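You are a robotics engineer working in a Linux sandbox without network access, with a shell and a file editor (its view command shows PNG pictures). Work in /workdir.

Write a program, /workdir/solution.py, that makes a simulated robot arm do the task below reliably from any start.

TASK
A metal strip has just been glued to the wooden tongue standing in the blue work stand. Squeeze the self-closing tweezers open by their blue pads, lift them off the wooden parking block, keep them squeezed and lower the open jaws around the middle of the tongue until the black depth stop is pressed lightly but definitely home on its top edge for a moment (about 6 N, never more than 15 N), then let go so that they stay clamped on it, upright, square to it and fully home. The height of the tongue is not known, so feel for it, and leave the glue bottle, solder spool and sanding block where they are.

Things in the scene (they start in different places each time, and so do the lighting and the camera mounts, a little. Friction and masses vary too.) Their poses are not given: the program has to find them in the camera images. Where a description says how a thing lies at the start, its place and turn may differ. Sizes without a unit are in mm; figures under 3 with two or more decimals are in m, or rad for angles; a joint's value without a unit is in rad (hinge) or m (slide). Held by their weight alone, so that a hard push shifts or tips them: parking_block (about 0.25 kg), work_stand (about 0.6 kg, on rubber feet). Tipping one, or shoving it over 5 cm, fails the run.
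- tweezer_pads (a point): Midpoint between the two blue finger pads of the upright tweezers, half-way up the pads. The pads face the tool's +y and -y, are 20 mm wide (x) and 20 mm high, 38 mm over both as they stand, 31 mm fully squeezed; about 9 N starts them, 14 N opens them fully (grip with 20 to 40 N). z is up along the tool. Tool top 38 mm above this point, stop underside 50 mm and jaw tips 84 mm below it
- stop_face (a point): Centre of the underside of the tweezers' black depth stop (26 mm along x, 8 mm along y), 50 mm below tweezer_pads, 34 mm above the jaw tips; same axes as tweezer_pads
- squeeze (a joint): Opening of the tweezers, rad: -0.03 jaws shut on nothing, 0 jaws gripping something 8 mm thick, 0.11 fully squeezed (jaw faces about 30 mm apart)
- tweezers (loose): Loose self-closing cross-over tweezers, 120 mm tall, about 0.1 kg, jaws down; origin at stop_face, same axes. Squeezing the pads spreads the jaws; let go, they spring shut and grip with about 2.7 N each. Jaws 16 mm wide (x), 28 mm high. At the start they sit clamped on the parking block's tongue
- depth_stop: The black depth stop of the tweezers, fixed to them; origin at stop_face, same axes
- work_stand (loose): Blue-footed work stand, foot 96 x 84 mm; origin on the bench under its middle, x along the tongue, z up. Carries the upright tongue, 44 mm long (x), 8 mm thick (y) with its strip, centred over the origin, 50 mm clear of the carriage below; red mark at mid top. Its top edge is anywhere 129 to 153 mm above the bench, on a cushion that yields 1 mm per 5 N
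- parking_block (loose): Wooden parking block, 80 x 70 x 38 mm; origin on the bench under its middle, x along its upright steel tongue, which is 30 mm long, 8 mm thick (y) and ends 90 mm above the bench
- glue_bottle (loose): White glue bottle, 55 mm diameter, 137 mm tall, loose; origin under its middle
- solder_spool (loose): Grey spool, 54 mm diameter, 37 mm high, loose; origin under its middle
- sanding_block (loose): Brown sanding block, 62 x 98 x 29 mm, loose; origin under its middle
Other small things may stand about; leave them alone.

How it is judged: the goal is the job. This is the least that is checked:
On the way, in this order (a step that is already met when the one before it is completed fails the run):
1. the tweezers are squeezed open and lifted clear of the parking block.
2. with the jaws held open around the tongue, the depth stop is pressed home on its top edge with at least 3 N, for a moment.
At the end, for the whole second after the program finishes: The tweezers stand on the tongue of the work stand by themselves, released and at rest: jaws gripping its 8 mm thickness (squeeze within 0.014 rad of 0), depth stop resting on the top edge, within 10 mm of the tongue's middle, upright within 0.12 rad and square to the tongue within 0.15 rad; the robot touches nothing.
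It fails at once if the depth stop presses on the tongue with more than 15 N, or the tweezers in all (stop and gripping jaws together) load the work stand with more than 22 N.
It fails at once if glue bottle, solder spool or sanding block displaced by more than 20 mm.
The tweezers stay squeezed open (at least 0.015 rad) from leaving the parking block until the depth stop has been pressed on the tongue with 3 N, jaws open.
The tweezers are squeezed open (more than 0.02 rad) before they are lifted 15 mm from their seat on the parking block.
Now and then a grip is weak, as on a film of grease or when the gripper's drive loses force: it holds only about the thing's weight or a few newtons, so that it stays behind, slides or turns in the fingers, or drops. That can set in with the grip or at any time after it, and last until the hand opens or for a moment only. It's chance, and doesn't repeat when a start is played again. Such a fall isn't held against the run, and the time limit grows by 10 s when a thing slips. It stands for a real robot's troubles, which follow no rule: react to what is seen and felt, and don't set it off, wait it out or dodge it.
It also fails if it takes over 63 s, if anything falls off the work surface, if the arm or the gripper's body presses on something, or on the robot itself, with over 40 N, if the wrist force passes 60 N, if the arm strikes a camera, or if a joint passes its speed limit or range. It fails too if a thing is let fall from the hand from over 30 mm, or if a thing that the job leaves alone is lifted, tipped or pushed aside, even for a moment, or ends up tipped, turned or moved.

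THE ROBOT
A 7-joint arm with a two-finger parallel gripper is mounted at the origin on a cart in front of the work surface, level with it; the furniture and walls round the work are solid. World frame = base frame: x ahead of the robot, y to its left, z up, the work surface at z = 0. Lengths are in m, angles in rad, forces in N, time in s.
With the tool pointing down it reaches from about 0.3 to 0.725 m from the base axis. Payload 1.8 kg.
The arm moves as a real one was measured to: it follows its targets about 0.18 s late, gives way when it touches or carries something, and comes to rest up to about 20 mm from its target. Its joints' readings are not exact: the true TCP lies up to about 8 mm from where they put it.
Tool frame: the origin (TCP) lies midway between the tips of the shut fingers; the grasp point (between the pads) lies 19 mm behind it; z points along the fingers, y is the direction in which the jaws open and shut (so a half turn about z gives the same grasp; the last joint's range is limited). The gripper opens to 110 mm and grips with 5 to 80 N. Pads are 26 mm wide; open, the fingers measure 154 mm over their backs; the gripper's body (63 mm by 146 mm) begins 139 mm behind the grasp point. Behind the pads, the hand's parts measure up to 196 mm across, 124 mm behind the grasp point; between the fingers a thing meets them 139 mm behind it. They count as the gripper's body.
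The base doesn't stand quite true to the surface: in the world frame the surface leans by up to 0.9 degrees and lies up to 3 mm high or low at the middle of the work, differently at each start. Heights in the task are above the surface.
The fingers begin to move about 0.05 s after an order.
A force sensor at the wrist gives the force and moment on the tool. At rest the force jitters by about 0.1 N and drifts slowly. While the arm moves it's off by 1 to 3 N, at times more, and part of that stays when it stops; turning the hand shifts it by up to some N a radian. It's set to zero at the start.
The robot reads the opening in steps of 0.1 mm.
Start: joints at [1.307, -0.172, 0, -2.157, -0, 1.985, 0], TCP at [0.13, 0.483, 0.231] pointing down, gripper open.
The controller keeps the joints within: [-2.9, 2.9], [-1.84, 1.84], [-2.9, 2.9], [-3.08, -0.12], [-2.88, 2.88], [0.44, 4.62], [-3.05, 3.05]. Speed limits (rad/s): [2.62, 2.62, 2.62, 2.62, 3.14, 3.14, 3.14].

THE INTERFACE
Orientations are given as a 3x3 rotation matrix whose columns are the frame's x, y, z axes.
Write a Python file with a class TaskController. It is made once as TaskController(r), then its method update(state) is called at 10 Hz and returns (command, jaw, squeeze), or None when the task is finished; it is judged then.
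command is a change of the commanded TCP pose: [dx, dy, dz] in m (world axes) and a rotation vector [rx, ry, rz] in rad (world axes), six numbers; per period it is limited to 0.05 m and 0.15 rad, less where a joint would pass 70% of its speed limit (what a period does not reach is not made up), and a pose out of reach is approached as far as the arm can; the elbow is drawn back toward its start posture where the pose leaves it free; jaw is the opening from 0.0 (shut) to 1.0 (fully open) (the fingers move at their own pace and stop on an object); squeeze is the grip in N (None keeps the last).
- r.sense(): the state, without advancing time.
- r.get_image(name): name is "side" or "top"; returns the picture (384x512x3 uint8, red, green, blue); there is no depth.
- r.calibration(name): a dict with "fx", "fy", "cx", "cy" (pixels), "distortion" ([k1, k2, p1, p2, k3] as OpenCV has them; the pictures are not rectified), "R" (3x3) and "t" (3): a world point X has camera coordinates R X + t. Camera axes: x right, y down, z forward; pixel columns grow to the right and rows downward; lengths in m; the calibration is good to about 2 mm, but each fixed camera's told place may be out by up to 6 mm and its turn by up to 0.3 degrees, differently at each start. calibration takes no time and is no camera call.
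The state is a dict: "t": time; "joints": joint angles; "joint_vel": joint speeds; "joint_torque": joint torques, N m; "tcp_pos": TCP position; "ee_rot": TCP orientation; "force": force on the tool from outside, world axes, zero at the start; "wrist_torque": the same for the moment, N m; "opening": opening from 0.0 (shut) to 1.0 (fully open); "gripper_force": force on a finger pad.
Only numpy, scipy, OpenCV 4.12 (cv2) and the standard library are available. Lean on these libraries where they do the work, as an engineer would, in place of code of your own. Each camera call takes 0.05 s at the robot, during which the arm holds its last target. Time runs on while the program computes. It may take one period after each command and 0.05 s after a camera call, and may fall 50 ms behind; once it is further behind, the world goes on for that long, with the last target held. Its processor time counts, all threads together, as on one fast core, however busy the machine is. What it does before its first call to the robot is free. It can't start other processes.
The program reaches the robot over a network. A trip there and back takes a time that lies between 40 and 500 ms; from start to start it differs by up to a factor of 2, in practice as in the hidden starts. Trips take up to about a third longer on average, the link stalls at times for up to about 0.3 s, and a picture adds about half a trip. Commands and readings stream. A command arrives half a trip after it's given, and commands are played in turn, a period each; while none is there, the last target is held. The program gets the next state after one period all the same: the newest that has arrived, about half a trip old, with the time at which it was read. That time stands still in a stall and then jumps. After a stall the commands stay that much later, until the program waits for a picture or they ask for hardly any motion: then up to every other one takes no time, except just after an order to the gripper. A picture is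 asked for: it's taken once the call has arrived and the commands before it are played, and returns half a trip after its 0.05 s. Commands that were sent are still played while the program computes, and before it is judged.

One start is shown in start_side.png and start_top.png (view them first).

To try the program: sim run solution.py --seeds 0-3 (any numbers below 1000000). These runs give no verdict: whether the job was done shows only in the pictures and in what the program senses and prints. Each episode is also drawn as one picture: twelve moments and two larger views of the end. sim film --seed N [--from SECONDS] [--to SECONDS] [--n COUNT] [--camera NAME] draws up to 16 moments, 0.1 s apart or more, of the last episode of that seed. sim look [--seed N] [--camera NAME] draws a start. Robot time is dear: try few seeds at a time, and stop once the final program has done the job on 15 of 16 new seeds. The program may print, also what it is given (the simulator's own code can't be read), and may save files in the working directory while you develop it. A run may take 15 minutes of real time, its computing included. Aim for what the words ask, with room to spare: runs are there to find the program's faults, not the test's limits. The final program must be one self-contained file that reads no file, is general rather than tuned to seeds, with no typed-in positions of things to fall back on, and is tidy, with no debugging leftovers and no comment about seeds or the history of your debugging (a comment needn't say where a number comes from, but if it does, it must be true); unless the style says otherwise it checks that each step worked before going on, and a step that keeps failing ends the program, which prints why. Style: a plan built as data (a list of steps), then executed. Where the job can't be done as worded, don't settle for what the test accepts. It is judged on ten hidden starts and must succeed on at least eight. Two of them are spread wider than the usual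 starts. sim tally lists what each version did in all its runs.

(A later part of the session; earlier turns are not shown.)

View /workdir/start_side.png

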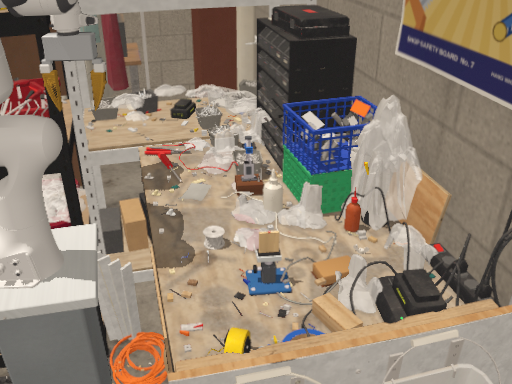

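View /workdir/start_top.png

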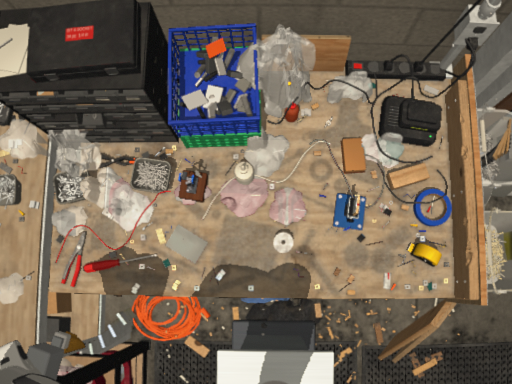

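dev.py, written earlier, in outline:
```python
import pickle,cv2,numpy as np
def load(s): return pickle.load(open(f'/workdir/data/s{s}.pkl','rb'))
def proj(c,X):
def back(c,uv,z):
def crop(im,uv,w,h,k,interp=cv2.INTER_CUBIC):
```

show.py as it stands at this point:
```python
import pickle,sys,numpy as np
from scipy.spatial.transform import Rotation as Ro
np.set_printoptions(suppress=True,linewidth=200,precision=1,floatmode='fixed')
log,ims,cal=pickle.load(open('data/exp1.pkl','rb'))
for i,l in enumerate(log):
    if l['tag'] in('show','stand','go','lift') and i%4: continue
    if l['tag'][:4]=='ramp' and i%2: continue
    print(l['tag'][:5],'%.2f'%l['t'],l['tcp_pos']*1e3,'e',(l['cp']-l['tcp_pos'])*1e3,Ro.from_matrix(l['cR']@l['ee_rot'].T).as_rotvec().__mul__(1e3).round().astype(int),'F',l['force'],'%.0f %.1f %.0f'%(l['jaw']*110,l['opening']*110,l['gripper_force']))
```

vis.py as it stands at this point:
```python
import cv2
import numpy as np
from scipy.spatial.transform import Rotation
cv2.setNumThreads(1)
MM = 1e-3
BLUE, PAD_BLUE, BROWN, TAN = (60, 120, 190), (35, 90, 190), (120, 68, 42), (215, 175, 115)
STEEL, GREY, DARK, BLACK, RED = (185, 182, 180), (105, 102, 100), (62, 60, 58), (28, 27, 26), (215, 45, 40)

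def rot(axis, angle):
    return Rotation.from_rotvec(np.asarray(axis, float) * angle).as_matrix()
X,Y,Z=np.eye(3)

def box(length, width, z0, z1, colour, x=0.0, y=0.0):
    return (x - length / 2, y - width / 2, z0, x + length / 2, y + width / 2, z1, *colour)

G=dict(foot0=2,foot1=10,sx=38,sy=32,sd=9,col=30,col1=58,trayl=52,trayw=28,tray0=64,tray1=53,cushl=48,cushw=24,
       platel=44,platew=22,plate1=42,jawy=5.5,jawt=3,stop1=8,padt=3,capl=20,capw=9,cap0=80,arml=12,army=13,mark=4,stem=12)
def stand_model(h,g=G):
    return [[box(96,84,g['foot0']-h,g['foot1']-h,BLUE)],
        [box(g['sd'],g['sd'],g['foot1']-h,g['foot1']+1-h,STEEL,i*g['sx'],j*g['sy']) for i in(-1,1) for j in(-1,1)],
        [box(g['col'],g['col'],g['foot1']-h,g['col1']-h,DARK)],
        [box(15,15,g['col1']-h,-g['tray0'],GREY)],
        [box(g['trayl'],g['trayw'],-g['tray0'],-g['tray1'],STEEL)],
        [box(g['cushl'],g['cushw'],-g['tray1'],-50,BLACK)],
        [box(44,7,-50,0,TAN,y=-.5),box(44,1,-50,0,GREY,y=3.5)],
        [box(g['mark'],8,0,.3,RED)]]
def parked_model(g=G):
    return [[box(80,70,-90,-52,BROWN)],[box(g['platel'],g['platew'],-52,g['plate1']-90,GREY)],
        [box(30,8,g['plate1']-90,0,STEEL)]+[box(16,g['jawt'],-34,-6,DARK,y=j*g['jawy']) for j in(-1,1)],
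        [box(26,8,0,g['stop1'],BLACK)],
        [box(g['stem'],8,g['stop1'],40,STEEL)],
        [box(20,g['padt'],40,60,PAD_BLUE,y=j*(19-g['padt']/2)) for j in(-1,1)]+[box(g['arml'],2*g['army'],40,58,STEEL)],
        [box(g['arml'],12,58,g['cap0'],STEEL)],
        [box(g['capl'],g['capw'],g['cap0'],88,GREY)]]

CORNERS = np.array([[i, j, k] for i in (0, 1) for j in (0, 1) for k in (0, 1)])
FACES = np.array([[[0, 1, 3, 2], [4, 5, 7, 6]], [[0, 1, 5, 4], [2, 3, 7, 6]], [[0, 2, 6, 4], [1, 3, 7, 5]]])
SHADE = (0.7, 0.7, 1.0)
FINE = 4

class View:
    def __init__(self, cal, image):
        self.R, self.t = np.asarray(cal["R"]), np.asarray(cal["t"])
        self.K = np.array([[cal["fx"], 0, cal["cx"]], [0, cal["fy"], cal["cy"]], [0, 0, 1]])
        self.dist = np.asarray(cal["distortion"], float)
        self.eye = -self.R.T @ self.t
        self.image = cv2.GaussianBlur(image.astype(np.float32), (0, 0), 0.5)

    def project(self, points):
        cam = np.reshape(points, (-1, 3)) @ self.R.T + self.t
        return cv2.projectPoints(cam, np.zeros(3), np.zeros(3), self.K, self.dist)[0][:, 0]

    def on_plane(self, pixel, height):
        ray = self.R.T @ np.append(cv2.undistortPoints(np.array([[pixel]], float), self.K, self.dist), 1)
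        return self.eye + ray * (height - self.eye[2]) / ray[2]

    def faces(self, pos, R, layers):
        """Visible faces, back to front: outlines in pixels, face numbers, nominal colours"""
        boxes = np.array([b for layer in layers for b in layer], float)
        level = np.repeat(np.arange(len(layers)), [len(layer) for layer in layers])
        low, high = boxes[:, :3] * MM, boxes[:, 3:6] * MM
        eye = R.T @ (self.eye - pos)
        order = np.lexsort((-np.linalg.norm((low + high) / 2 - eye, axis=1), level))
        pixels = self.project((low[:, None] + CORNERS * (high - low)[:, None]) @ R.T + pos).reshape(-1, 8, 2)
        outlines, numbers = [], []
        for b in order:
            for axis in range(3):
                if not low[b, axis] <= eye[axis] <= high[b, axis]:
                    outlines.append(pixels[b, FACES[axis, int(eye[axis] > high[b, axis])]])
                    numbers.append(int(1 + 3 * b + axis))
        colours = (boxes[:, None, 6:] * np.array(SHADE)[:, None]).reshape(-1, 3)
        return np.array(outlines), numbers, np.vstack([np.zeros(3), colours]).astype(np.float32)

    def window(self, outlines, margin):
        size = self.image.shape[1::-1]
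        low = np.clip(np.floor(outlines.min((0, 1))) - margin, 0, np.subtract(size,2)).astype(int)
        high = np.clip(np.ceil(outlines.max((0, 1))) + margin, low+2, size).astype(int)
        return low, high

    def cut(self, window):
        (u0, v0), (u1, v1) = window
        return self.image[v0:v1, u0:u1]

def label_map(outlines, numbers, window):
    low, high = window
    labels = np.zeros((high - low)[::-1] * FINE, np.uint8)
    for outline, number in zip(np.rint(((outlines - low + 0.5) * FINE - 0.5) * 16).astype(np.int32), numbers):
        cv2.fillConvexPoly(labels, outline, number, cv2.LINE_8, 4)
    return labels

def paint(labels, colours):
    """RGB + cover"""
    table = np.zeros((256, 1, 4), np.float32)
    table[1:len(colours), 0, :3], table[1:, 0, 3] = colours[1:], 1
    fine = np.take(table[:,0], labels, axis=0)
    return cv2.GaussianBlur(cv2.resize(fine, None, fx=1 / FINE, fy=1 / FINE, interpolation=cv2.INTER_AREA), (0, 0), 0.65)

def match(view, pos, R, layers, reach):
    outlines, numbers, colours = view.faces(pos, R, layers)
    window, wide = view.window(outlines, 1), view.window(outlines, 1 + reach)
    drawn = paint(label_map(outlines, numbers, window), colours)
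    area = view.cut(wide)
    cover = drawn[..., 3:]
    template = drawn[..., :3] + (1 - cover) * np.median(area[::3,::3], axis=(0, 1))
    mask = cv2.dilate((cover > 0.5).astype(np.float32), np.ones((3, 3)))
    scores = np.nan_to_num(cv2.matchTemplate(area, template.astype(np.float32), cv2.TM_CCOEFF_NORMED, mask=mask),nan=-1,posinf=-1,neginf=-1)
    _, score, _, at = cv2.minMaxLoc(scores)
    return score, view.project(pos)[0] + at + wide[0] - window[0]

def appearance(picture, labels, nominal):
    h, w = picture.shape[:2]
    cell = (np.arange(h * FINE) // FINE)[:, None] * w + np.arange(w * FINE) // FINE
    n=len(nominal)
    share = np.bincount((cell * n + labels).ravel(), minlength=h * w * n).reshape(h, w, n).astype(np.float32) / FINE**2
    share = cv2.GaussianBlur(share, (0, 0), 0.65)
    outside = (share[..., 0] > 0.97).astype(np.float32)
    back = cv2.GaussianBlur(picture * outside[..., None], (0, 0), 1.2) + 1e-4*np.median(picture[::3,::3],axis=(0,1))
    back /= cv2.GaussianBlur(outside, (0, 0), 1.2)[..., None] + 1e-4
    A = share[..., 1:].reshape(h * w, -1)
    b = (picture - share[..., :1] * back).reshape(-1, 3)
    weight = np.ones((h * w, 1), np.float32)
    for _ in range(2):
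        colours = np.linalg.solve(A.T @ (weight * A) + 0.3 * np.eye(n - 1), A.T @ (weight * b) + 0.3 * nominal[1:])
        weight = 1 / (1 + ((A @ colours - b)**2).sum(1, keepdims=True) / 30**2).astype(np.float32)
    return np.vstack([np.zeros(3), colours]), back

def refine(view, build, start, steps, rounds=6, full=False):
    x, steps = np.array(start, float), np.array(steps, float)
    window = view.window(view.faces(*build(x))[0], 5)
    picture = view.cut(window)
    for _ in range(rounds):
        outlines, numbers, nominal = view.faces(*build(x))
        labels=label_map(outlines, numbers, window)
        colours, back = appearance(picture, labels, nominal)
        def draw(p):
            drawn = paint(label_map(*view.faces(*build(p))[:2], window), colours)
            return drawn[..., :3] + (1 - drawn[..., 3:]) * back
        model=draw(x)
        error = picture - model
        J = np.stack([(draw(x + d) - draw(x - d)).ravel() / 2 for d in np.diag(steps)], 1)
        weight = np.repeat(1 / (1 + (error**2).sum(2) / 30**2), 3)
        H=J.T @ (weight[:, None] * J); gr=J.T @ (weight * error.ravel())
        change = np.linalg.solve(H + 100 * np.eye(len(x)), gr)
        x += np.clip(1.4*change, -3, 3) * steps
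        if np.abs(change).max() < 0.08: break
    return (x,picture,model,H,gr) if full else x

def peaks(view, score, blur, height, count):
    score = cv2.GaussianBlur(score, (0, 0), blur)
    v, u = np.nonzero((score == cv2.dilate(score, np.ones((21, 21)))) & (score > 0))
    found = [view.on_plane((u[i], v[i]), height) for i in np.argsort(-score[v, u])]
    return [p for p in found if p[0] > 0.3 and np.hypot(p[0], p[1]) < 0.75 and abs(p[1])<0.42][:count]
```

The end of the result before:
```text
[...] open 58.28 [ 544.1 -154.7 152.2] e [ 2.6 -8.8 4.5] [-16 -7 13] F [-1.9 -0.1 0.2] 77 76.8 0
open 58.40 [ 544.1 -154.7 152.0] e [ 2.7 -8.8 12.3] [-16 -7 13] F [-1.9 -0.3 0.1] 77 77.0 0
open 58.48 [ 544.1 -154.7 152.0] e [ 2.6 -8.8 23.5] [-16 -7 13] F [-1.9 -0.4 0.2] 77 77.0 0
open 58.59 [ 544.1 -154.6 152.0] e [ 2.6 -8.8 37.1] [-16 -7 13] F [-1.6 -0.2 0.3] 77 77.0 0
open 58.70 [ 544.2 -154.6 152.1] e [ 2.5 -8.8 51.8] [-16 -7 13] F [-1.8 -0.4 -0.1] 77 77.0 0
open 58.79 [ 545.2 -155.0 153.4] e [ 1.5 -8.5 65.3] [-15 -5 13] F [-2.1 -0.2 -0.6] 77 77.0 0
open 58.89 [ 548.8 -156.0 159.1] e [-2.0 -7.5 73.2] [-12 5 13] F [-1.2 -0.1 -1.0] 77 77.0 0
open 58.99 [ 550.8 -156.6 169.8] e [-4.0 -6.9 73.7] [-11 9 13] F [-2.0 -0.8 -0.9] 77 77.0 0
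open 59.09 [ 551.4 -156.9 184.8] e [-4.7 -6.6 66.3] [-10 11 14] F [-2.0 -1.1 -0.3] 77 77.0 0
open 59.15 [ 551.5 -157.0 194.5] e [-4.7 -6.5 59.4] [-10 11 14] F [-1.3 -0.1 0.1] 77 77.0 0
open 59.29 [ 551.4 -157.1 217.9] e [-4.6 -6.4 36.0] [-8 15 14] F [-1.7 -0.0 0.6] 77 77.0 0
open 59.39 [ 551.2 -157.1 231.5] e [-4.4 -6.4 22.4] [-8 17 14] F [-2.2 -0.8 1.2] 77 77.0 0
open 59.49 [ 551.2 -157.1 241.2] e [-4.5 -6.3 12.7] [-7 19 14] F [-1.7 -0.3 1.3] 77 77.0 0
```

```bash
cd /workdir; python3 - <<'E'
from dev import *
log,ims,cal=pickle.load(open('data/exp1.pkl','rb'))
T=[]
for tag,si,to,st in ims:
    uv=proj(cal['side'],st['tcp_pos'])[0]
    c=crop(si,uv+[0,-5],36,75,6)
    cv2.drawMarker(c,(int((uv[0]-round(uv[0])+36.5)*6),int((uv[1]-round(uv[1])+80.5)*6)),(0,0,255),0,14,1)
    cv2.putText(c,tag,(5,25),0,1,(0,255,255),2);T.append(c)
print(len(T))
T.append(T[0]*0)
cv2.imwrite('c.png',np.vstack([np.hstack(T[:5]),np.hstack(T[5:10])]))
E
```

View /workdir/c.png

```text
9
```

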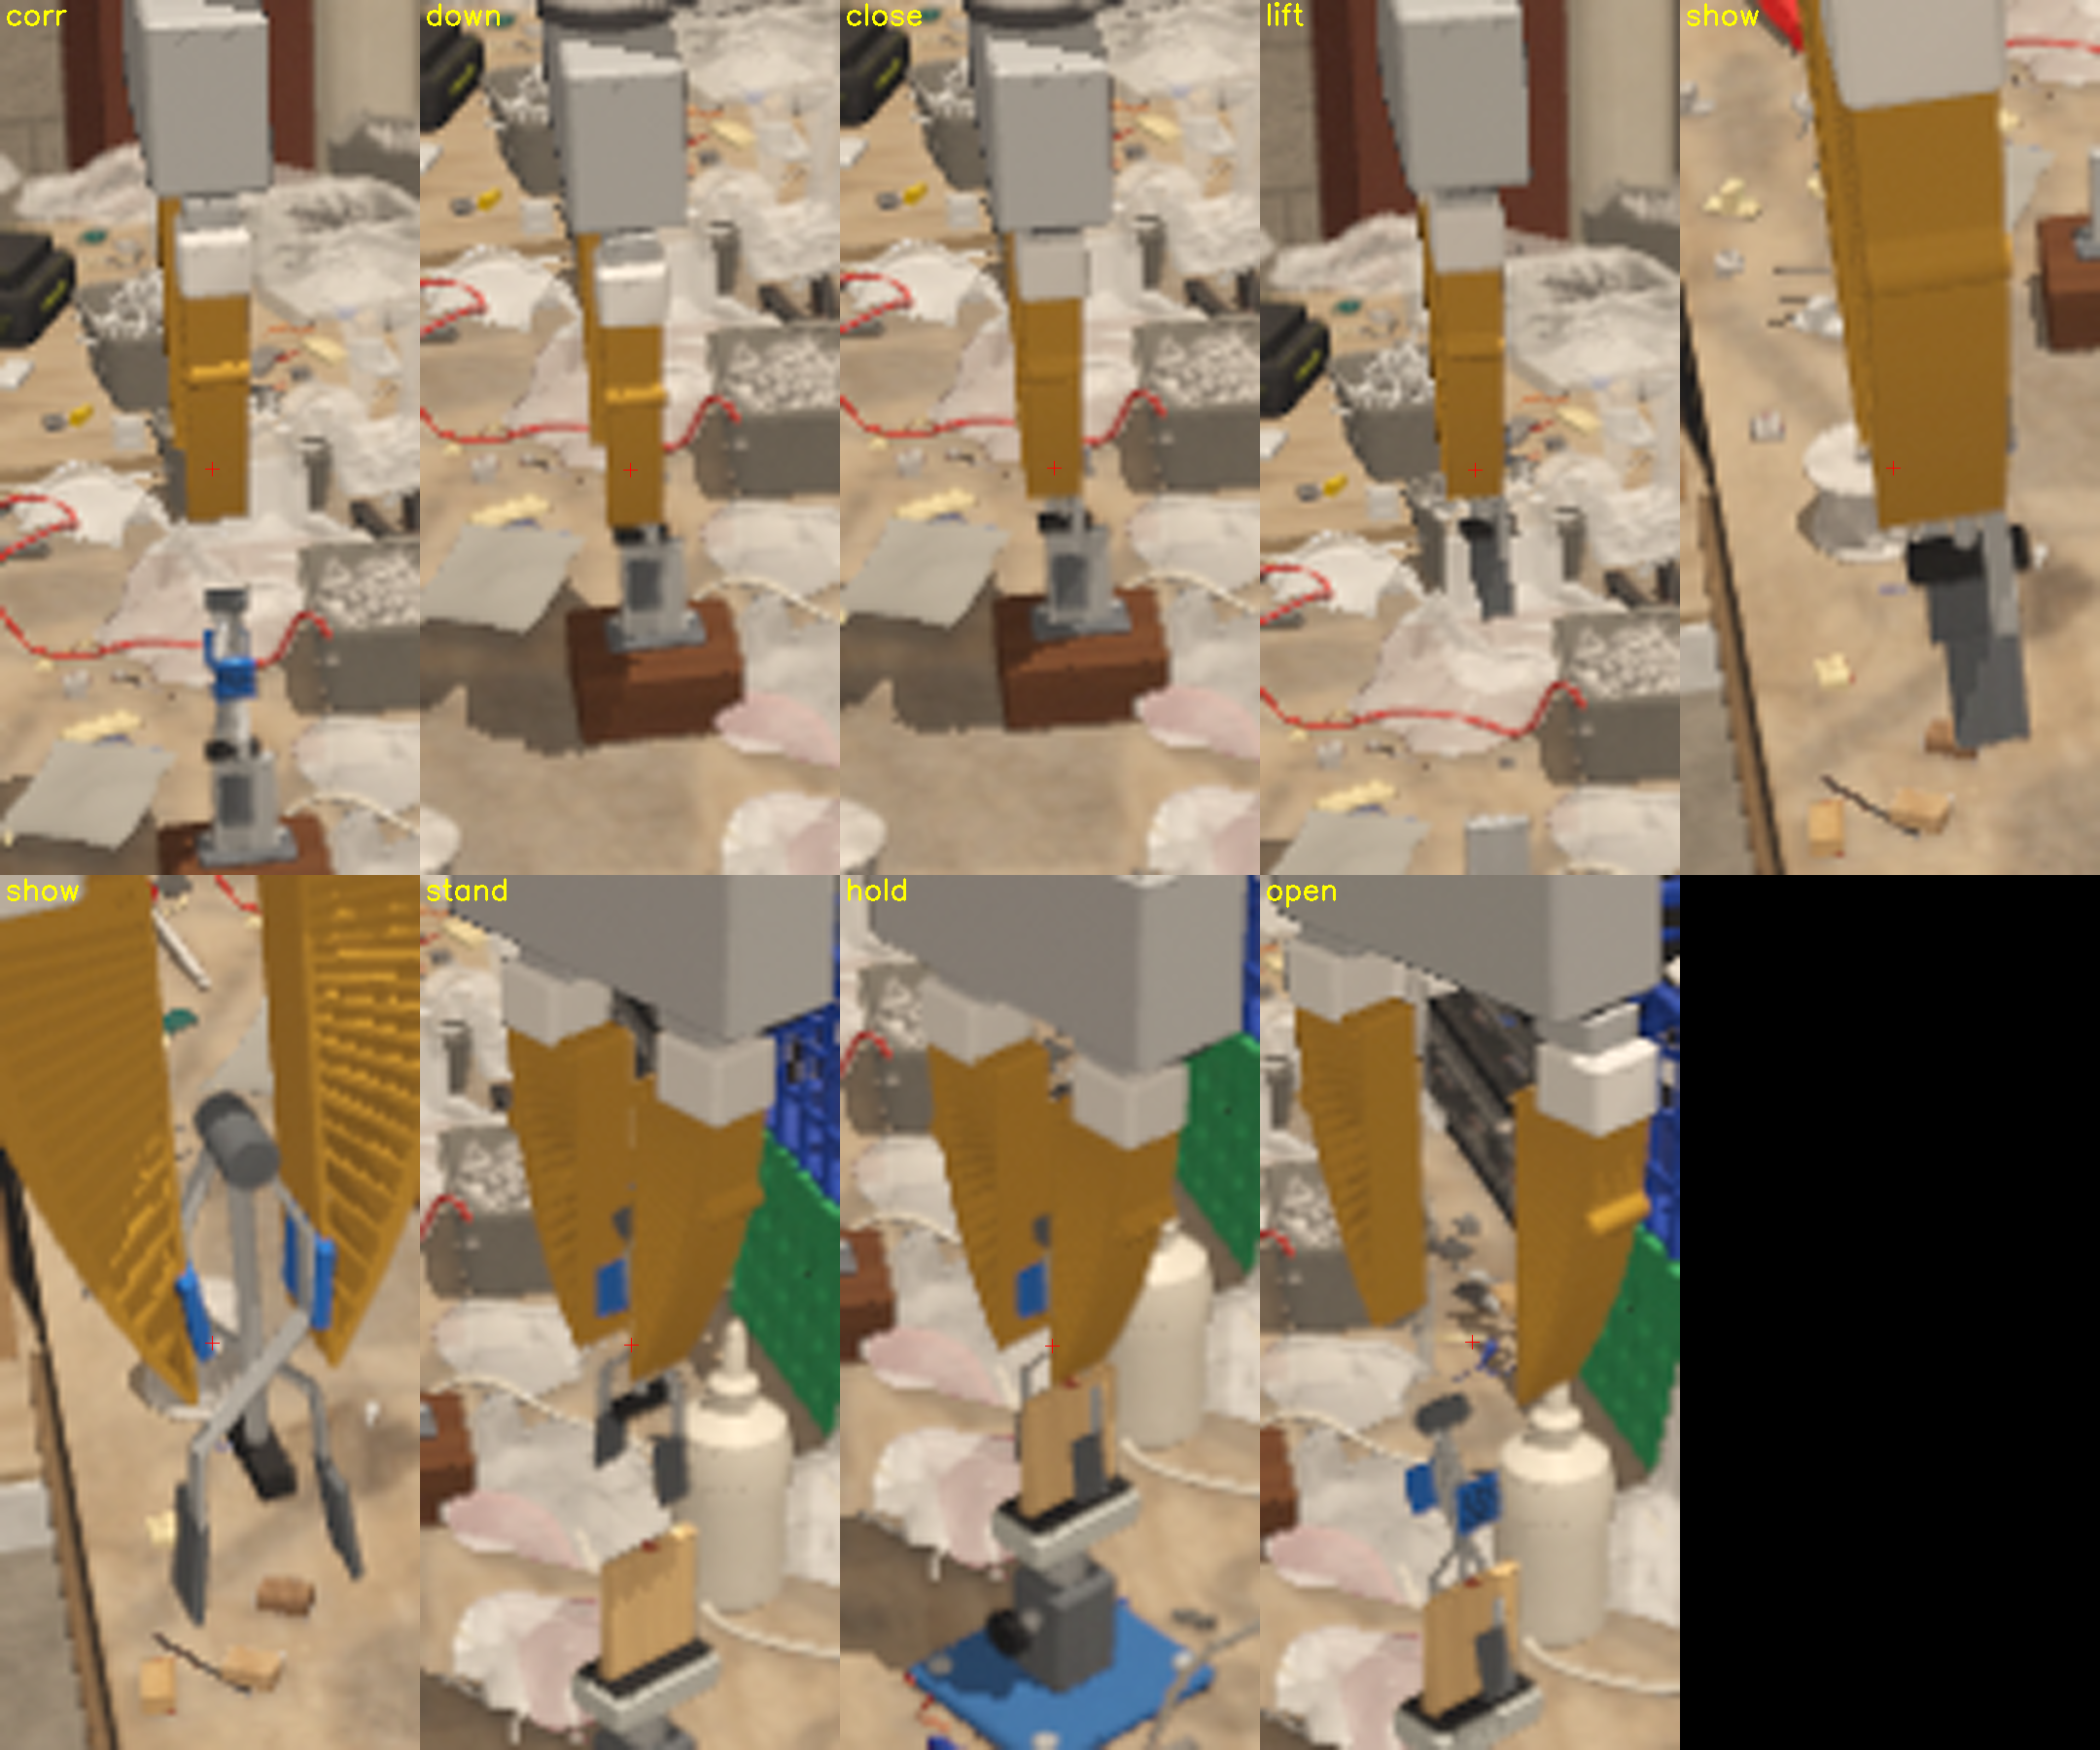

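```bash
cd /workdir; grep ran probe.log | awk '{print $4}' | tr -d '(' | sort -n | tr '\n' ' '; python3 - <<'E'
import pickle,numpy as np
np.set_printoptions(suppress=True,precision=3)
log,ims,cal=pickle.load(open('data/exp1.pkl','rb'))
for l in log:
    if 26.2<l['t']<27.1 : print(l['t'],l['force'],l['wrist_torque'])
E
python3 - <<'E'
s=open('/workdir/vis.py').read()
a=s.index('def box(');b=s.index('SHADE =')
s=s[:a]+'''YELLOW=(175,125,35)
def prism(x0, x1, outline, colour):
    return np.array([(x, y, z) for x in (x0, x1) for y, z in outline]) * MM, colour
def box(length, width, z0, z1, colour, x=0.0, y=0.0):
    y0, y1 = y - width / 2, y + width / 2
    return prism(x - length / 2, x + length / 2, [(y0, z0), (y1, z0), (y1, z1), (y0, z1)], colour)
def placed(parts, pos, R):
    return [(corners @ R.T + pos, colour) for corners, colour in parts]
def paired(parts):
    return parts + [(corners * (-1, -1, 1), colour) for corners, colour in parts]
def strip(x0,x1,low,high,t,colour):
    return prism(x0,x1,[low,(low[0]+t,low[1]),(high[0]+t,high[1]),high],colour)

G=dict(foot0=2,foot1=10,sx=38,sy=32,sd=9,col=30,col1=58,trayl=52,trayw=28,tray0=64,tray1=53,cushl=48,cushw=24,
       platel=44,platew=22,plate1=42,jawt=3,stop1=8,padt=3,capl=20,capw=9,cap0=78,mark=4,stem=6,
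       legx0=3,legx1=8,knee=12,legy=5,legt=3,sq=11,f0=2,f1=22,fz1=45,f2=38,fz2=120,fw=26,fy=0,jaw0=-34,jaw1=-6)
def stand_model(h,g=G):
    return [[box(96,84,g['foot0']-h,g['foot1']-h,BLUE)],
        [box(g['sd'],g['sd'],g['foot1']-h,g['foot1']+1-h,STEEL,i*g['sx'],j*g['sy']) for i in(-1,1) for j in(-1,1)],
        [box(g['col'],g['col'],g['foot1']-h,g['col1']-h,DARK)],
        [box(15,15,g['col1']-h,-g['tray0'],GREY)],
        [box(g['trayl'],g['trayw'],-g['tray0'],-g['tray1'],STEEL)],
        [box(g['cushl'],g['cushw'],-g['tray1'],-50,BLACK)],
        [box(44,8,-50,0,TAN),box(g['mark'],8,0,.3,RED)]]
def tweezers(sq,g=G):
    x0,x1,t=g['legx0'],g['legx1'],g['legt']
    arm=[box(16,g['jawt'],g['jaw0'],g['jaw1'],DARK,y=-4-g['jawt']/2),
         strip(x0,x1,(-g['legy']-t,g['jaw1']),(-g['legy']-t,g['knee']),t,STEEL),
         strip(x0,x1,(-g['legy']-t,g['knee']),(16-t,40),t,STEEL),
         strip(x0,x1,(16-t,40),(16-t,60),t,STEEL),
         strip(x0,x1,(16-t,60),(0,80),t,STEEL),
         box(20,g['padt'],40,60,PAD_BLUE,y=19-g['padt']/2)]
    R=rot(X,-sq); pivot=Z*82*MM
    return [box(26,8,0,g['stop1'],BLACK),box(g['stem'],g['stem'],g['stop1'],g['cap0'],STEEL),box(g['capl'],g['capw'],g['cap0'],88,GREY)]+paired(placed(arm,pivot-R@pivot,R))
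def fingers(w,g=G):
    y=w/2+g['fy'];a=g['fw']/2
    return paired([prism(-a,a,[(y,0),(y+g['f0'],0),(y+g['f1'],g['fz1']),(y,g['fz1'])],YELLOW),
                   prism(-a,a,[(y,g['fz1']),(y+g['f1'],g['fz1']),(y+g['f2'],g['fz2']),(y,g['fz2'])],YELLOW)])
def block_model(g=G):
    return [[box(80,70,-90,-52,BROWN)],[box(g['platel'],g['platew'],-52,g['plate1']-90,GREY)],[box(30,8,g['plate1']-90,0,STEEL)]]
def parked_model(g=G):
    L=block_model(g); L[-1]+=tweezers(0,g); return L
FACES = np.array([[3,2,1,0],[4,5,6,7],[0,1,5,4],[1,2,6,5],[2,3,7,6],[3,0,4,7]])
'''+s[b:]
a=s.index('    def faces(');b=s.index('    def window(')
s=s[:a]+'''    def faces(self, pos, R, layers):
        parts = [part for layer in layers for part in layer]
        corners = np.array([part[0] for part in parts])
        level = np.repeat(np.arange(len(layers)), [len(layer) for layer in layers])
        eye = R.T @ (self.eye - pos)
        centre=corners.mean(1)
        order = np.lexsort((centre[:,2], -np.abs(centre[:, 1] - eye[1]).round(3), level))
        quads = self.project(corners @ R.T + pos).reshape(-1, 8, 2)[order][:, FACES]
        a, b = quads[:, :, 2] - quads[:, :, 0], quads[:, :, 3] - quads[:, :, 1]
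        facing = a[..., 0] * b[..., 1] < a[..., 1] * b[..., 0]
        numbers = 1 + 3 * order[:, None] + np.array([0,0,2,1,2,1])
        colours = np.array([part[1] for part in parts])[:, None] * np.array(SHADE)[:, None]
        return quads[facing], numbers[facing].tolist(), np.vstack([np.zeros(3), *colours]).astype(np.float32)

'''+s[b:]
s=s.replace('(0, 0), 0.65)','(0, 0), 0.6)')
open('/workdir/vis.py','w').write(s)
E
cat > t2.py <<'E'
from dev import *
from vis import *
import vis
res=pickle.load(open('res.pkl','rb'))
log,ims,cal=pickle.load(open('data/exp1.pkl','rb'))
FLIP=np.diag([1.,-1,-1])
def mk_stand(x,g): return np.r_[x[:2],x[3]],rot(Z,x[2]),stand_model(x[3]/MM,g)
items=[]
for s in (1,3,4,5,6,7,8,9,12,13,15,16,18,19):
    d=load(s);A,B,h=res[0,s]
    items.append(['S',View(*d['side']),mk_stand,B,[.001,.002,.03,.001]])
    items.append(['S',View(*d['top']),lambda x,g,h=h:mk_stand(np.r_[x,h],g),A,[.001,.001,.03]])
for s in (0,1,2,4,6,7,8,9,10,11,15,17,19,20,21):
    d=load(s);A,B,h=res[1,s]
    f=lambda x,g:(np.r_[x[:2],.09],rot(Z,x[2]),parked_model(g))
    items.append(['T',View(*d['side']),f,B,[.001,.002,.03]]);items.append(['T',View(*d['top']),f,A,[.001,.001,.03]])
for k in (0,3,4,5,6,8):
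    tag,si,to,st=ims[k];v=View(cal['side'],si);R=st['ee_rot']@FLIP;w=st['opening']*110
    def f(x,g,R=R,w=w,st=st):
        P=fingers(w,g)
        if w<40: P=P+placed(tweezers(g['sq']/100,g),np.array([x[2],0,x[3]]),rot(Y,x[4]))
        return st['tcp_pos']+[x[0],0,x[1]],R,[P]
    x=np.array([0,0,0.002,-.031,0.]) if w<40 else np.zeros(2)
    sc,px=match(v,*f(x,G),12); c0=v.project(st['tcp_pos'])[0]
    J=np.c_[v.project(st['tcp_pos']+X*MM)[0]-c0,v.project(st['tcp_pos']+Z*MM)[0]-c0]
    x[:2]=np.linalg.solve(J,px-c0)*MM
    items.append(['H',v,f,x,[.001,.001,.001,.001,.03][:len(x)]])
keys=dict(S='foot0 foot1 sx sy sd col col1 trayl trayw tray0 tray1 cushl cushw mark'.split(),T='platel platew plate1 padt capl capw cap0 stem'.split(),H='jawt stop1 legx0 legx1 knee legy legt sq f0 f1 fz1 f2 fz2 fw jaw1'.split())
g=dict(G)
for it in range(9):
  for kind,ks in keys.items():
    Hs=np.zeros((len(ks),)*2);gs=np.zeros(len(ks))
    for I in items:
        if I[0]!=kind: continue
        _,v,f,x,st=I;n=len(x)
        I[3]=x=refine(v,lambda p:f(p,g),x,st,3)
        _,pic,mod,H,gr=refine(v,lambda p:f(p[:n],{**g,**dict(zip(ks,p[n:]))}),np.r_[x,[g[k] for k in ks]],np.r_[st,np.ones(len(ks))],1,True)
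        K=H[n:,:n]@np.linalg.inv(H[:n,:n]); Hs+=H[n:,n:]-K@H[:n,n:]; gs+=gr[n:]-K@gr[:n]
    dl=np.linalg.solve(Hs+np.eye(len(ks))*np.median(np.diag(Hs))*.05,gs)
    for k,e in zip(ks,dl): g[k]+=float(np.clip(e*1.3,-2,2))
print({k:round(v,1) for k,v in g.items()})
T=[]
for I in items:
    if I[0]=='H' or I in items[28:32]:
        x,pic,mod,_,_=refine(I[1],lambda p:I[2](p,g),I[3],I[4],3,True);print((x*1000).round(1))
        t=np.vstack([pic,mod]).clip(0,255).astype(np.uint8)[...,::-1];k=1100/t.shape[0]
        if t.shape[0]>100: T.append(cv2.resize(t,(int(t.shape[1]*k),1100),interpolation=cv2.INTER_CUBIC))
cv2.imwrite('c.png',np.hstack(T))
E
OMP_NUM_THREADS=1 python3 t2.py
```

View /workdir/c.png

```text
1.62 1.62 1.63 1.63 1.63 1.63 1.63 1.63 1.64 1.65 1.67 1.67 1.67 1.68 1.72 1.72 1.74 1.74 1.79 1.79 1.82 1.82 1.87 1.89 26.275 [-2.691  0.337  0.202] [ 0.017 -0.013 -0.005]
26.3833 [-2.918  0.324  0.247] [ 0.017 -0.02  -0.016]
26.4833 [-2.72   0.297  0.279] [ 0.02  -0.015 -0.011]
26.5667 [-2.76   0.367  0.056] [ 0.011 -0.016 -0.011]
26.6833 [-3.129 -0.534  0.726] [-0.277  0.065 -0.015]
26.7667 [-3.1   -0.733  0.571] [-0.241  0.07  -0.015]
26.8 [-3.257 -0.688  0.595] [-0.238  0.061 -0.023]
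26.9833 [-3.071 -0.655  0.612] [-0.288  0.05  -0.022]
27.0833 [-3.092 -0.753  0.537] [-0.284  0.07  -0.012]
{'foot0': -1.9, 'foot1': 5.1, 'sx': 38.0, 'sy': 31.9, 'sd': 8.8, 'col': 30.6, 'col1': 52.9, 'trayl': 52.9, 'trayw': 29.6, 'tray0': 67.1, 'tray1': 54.4, 'cushl': 48.4, 'cushw': 22.8, 'platel': 45.3, 'platew': 25.6, 'plate1': 43.1, 'jawt': 1.4, 'stop1': 6.0, 'padt': 3.6, 'capl': 18.4, 'capw': 9.7, 'cap0': 77.6, 'mark': 3.2, 'stem': 2.9, 'legx0': 2.5, 'legx1': 7.8, 'knee': 10.4, 'legy': 5.4, 'legt': 1.8, 'sq': 11.6, 'f0': 2.6, 'f1': 26.3, 'fz1': 47.3, 'f2': 41.4, 'fz2': 116.5, 'fw': 25.2, 'fy': 0, 'jaw0': -34, 'jaw1': -8.6}
[ 495.8 -236.7  244. ]
[ 499.5 -235.6  232.5]
[500.3 118.9 -96.2]
[494.4 132.1 -94.6]
[-9.1 -4.7]
[ -0.5  -4.1   4.5 -26.8  13. ]
[  7.2  -2.7   6.2 -25.5  -5.8]
[  6.1  -2.6   5.3 -26.1  22. ]
[  0.3  -3.1   4.7 -25.8   7. ]
[ 0.6 -3.9]
```

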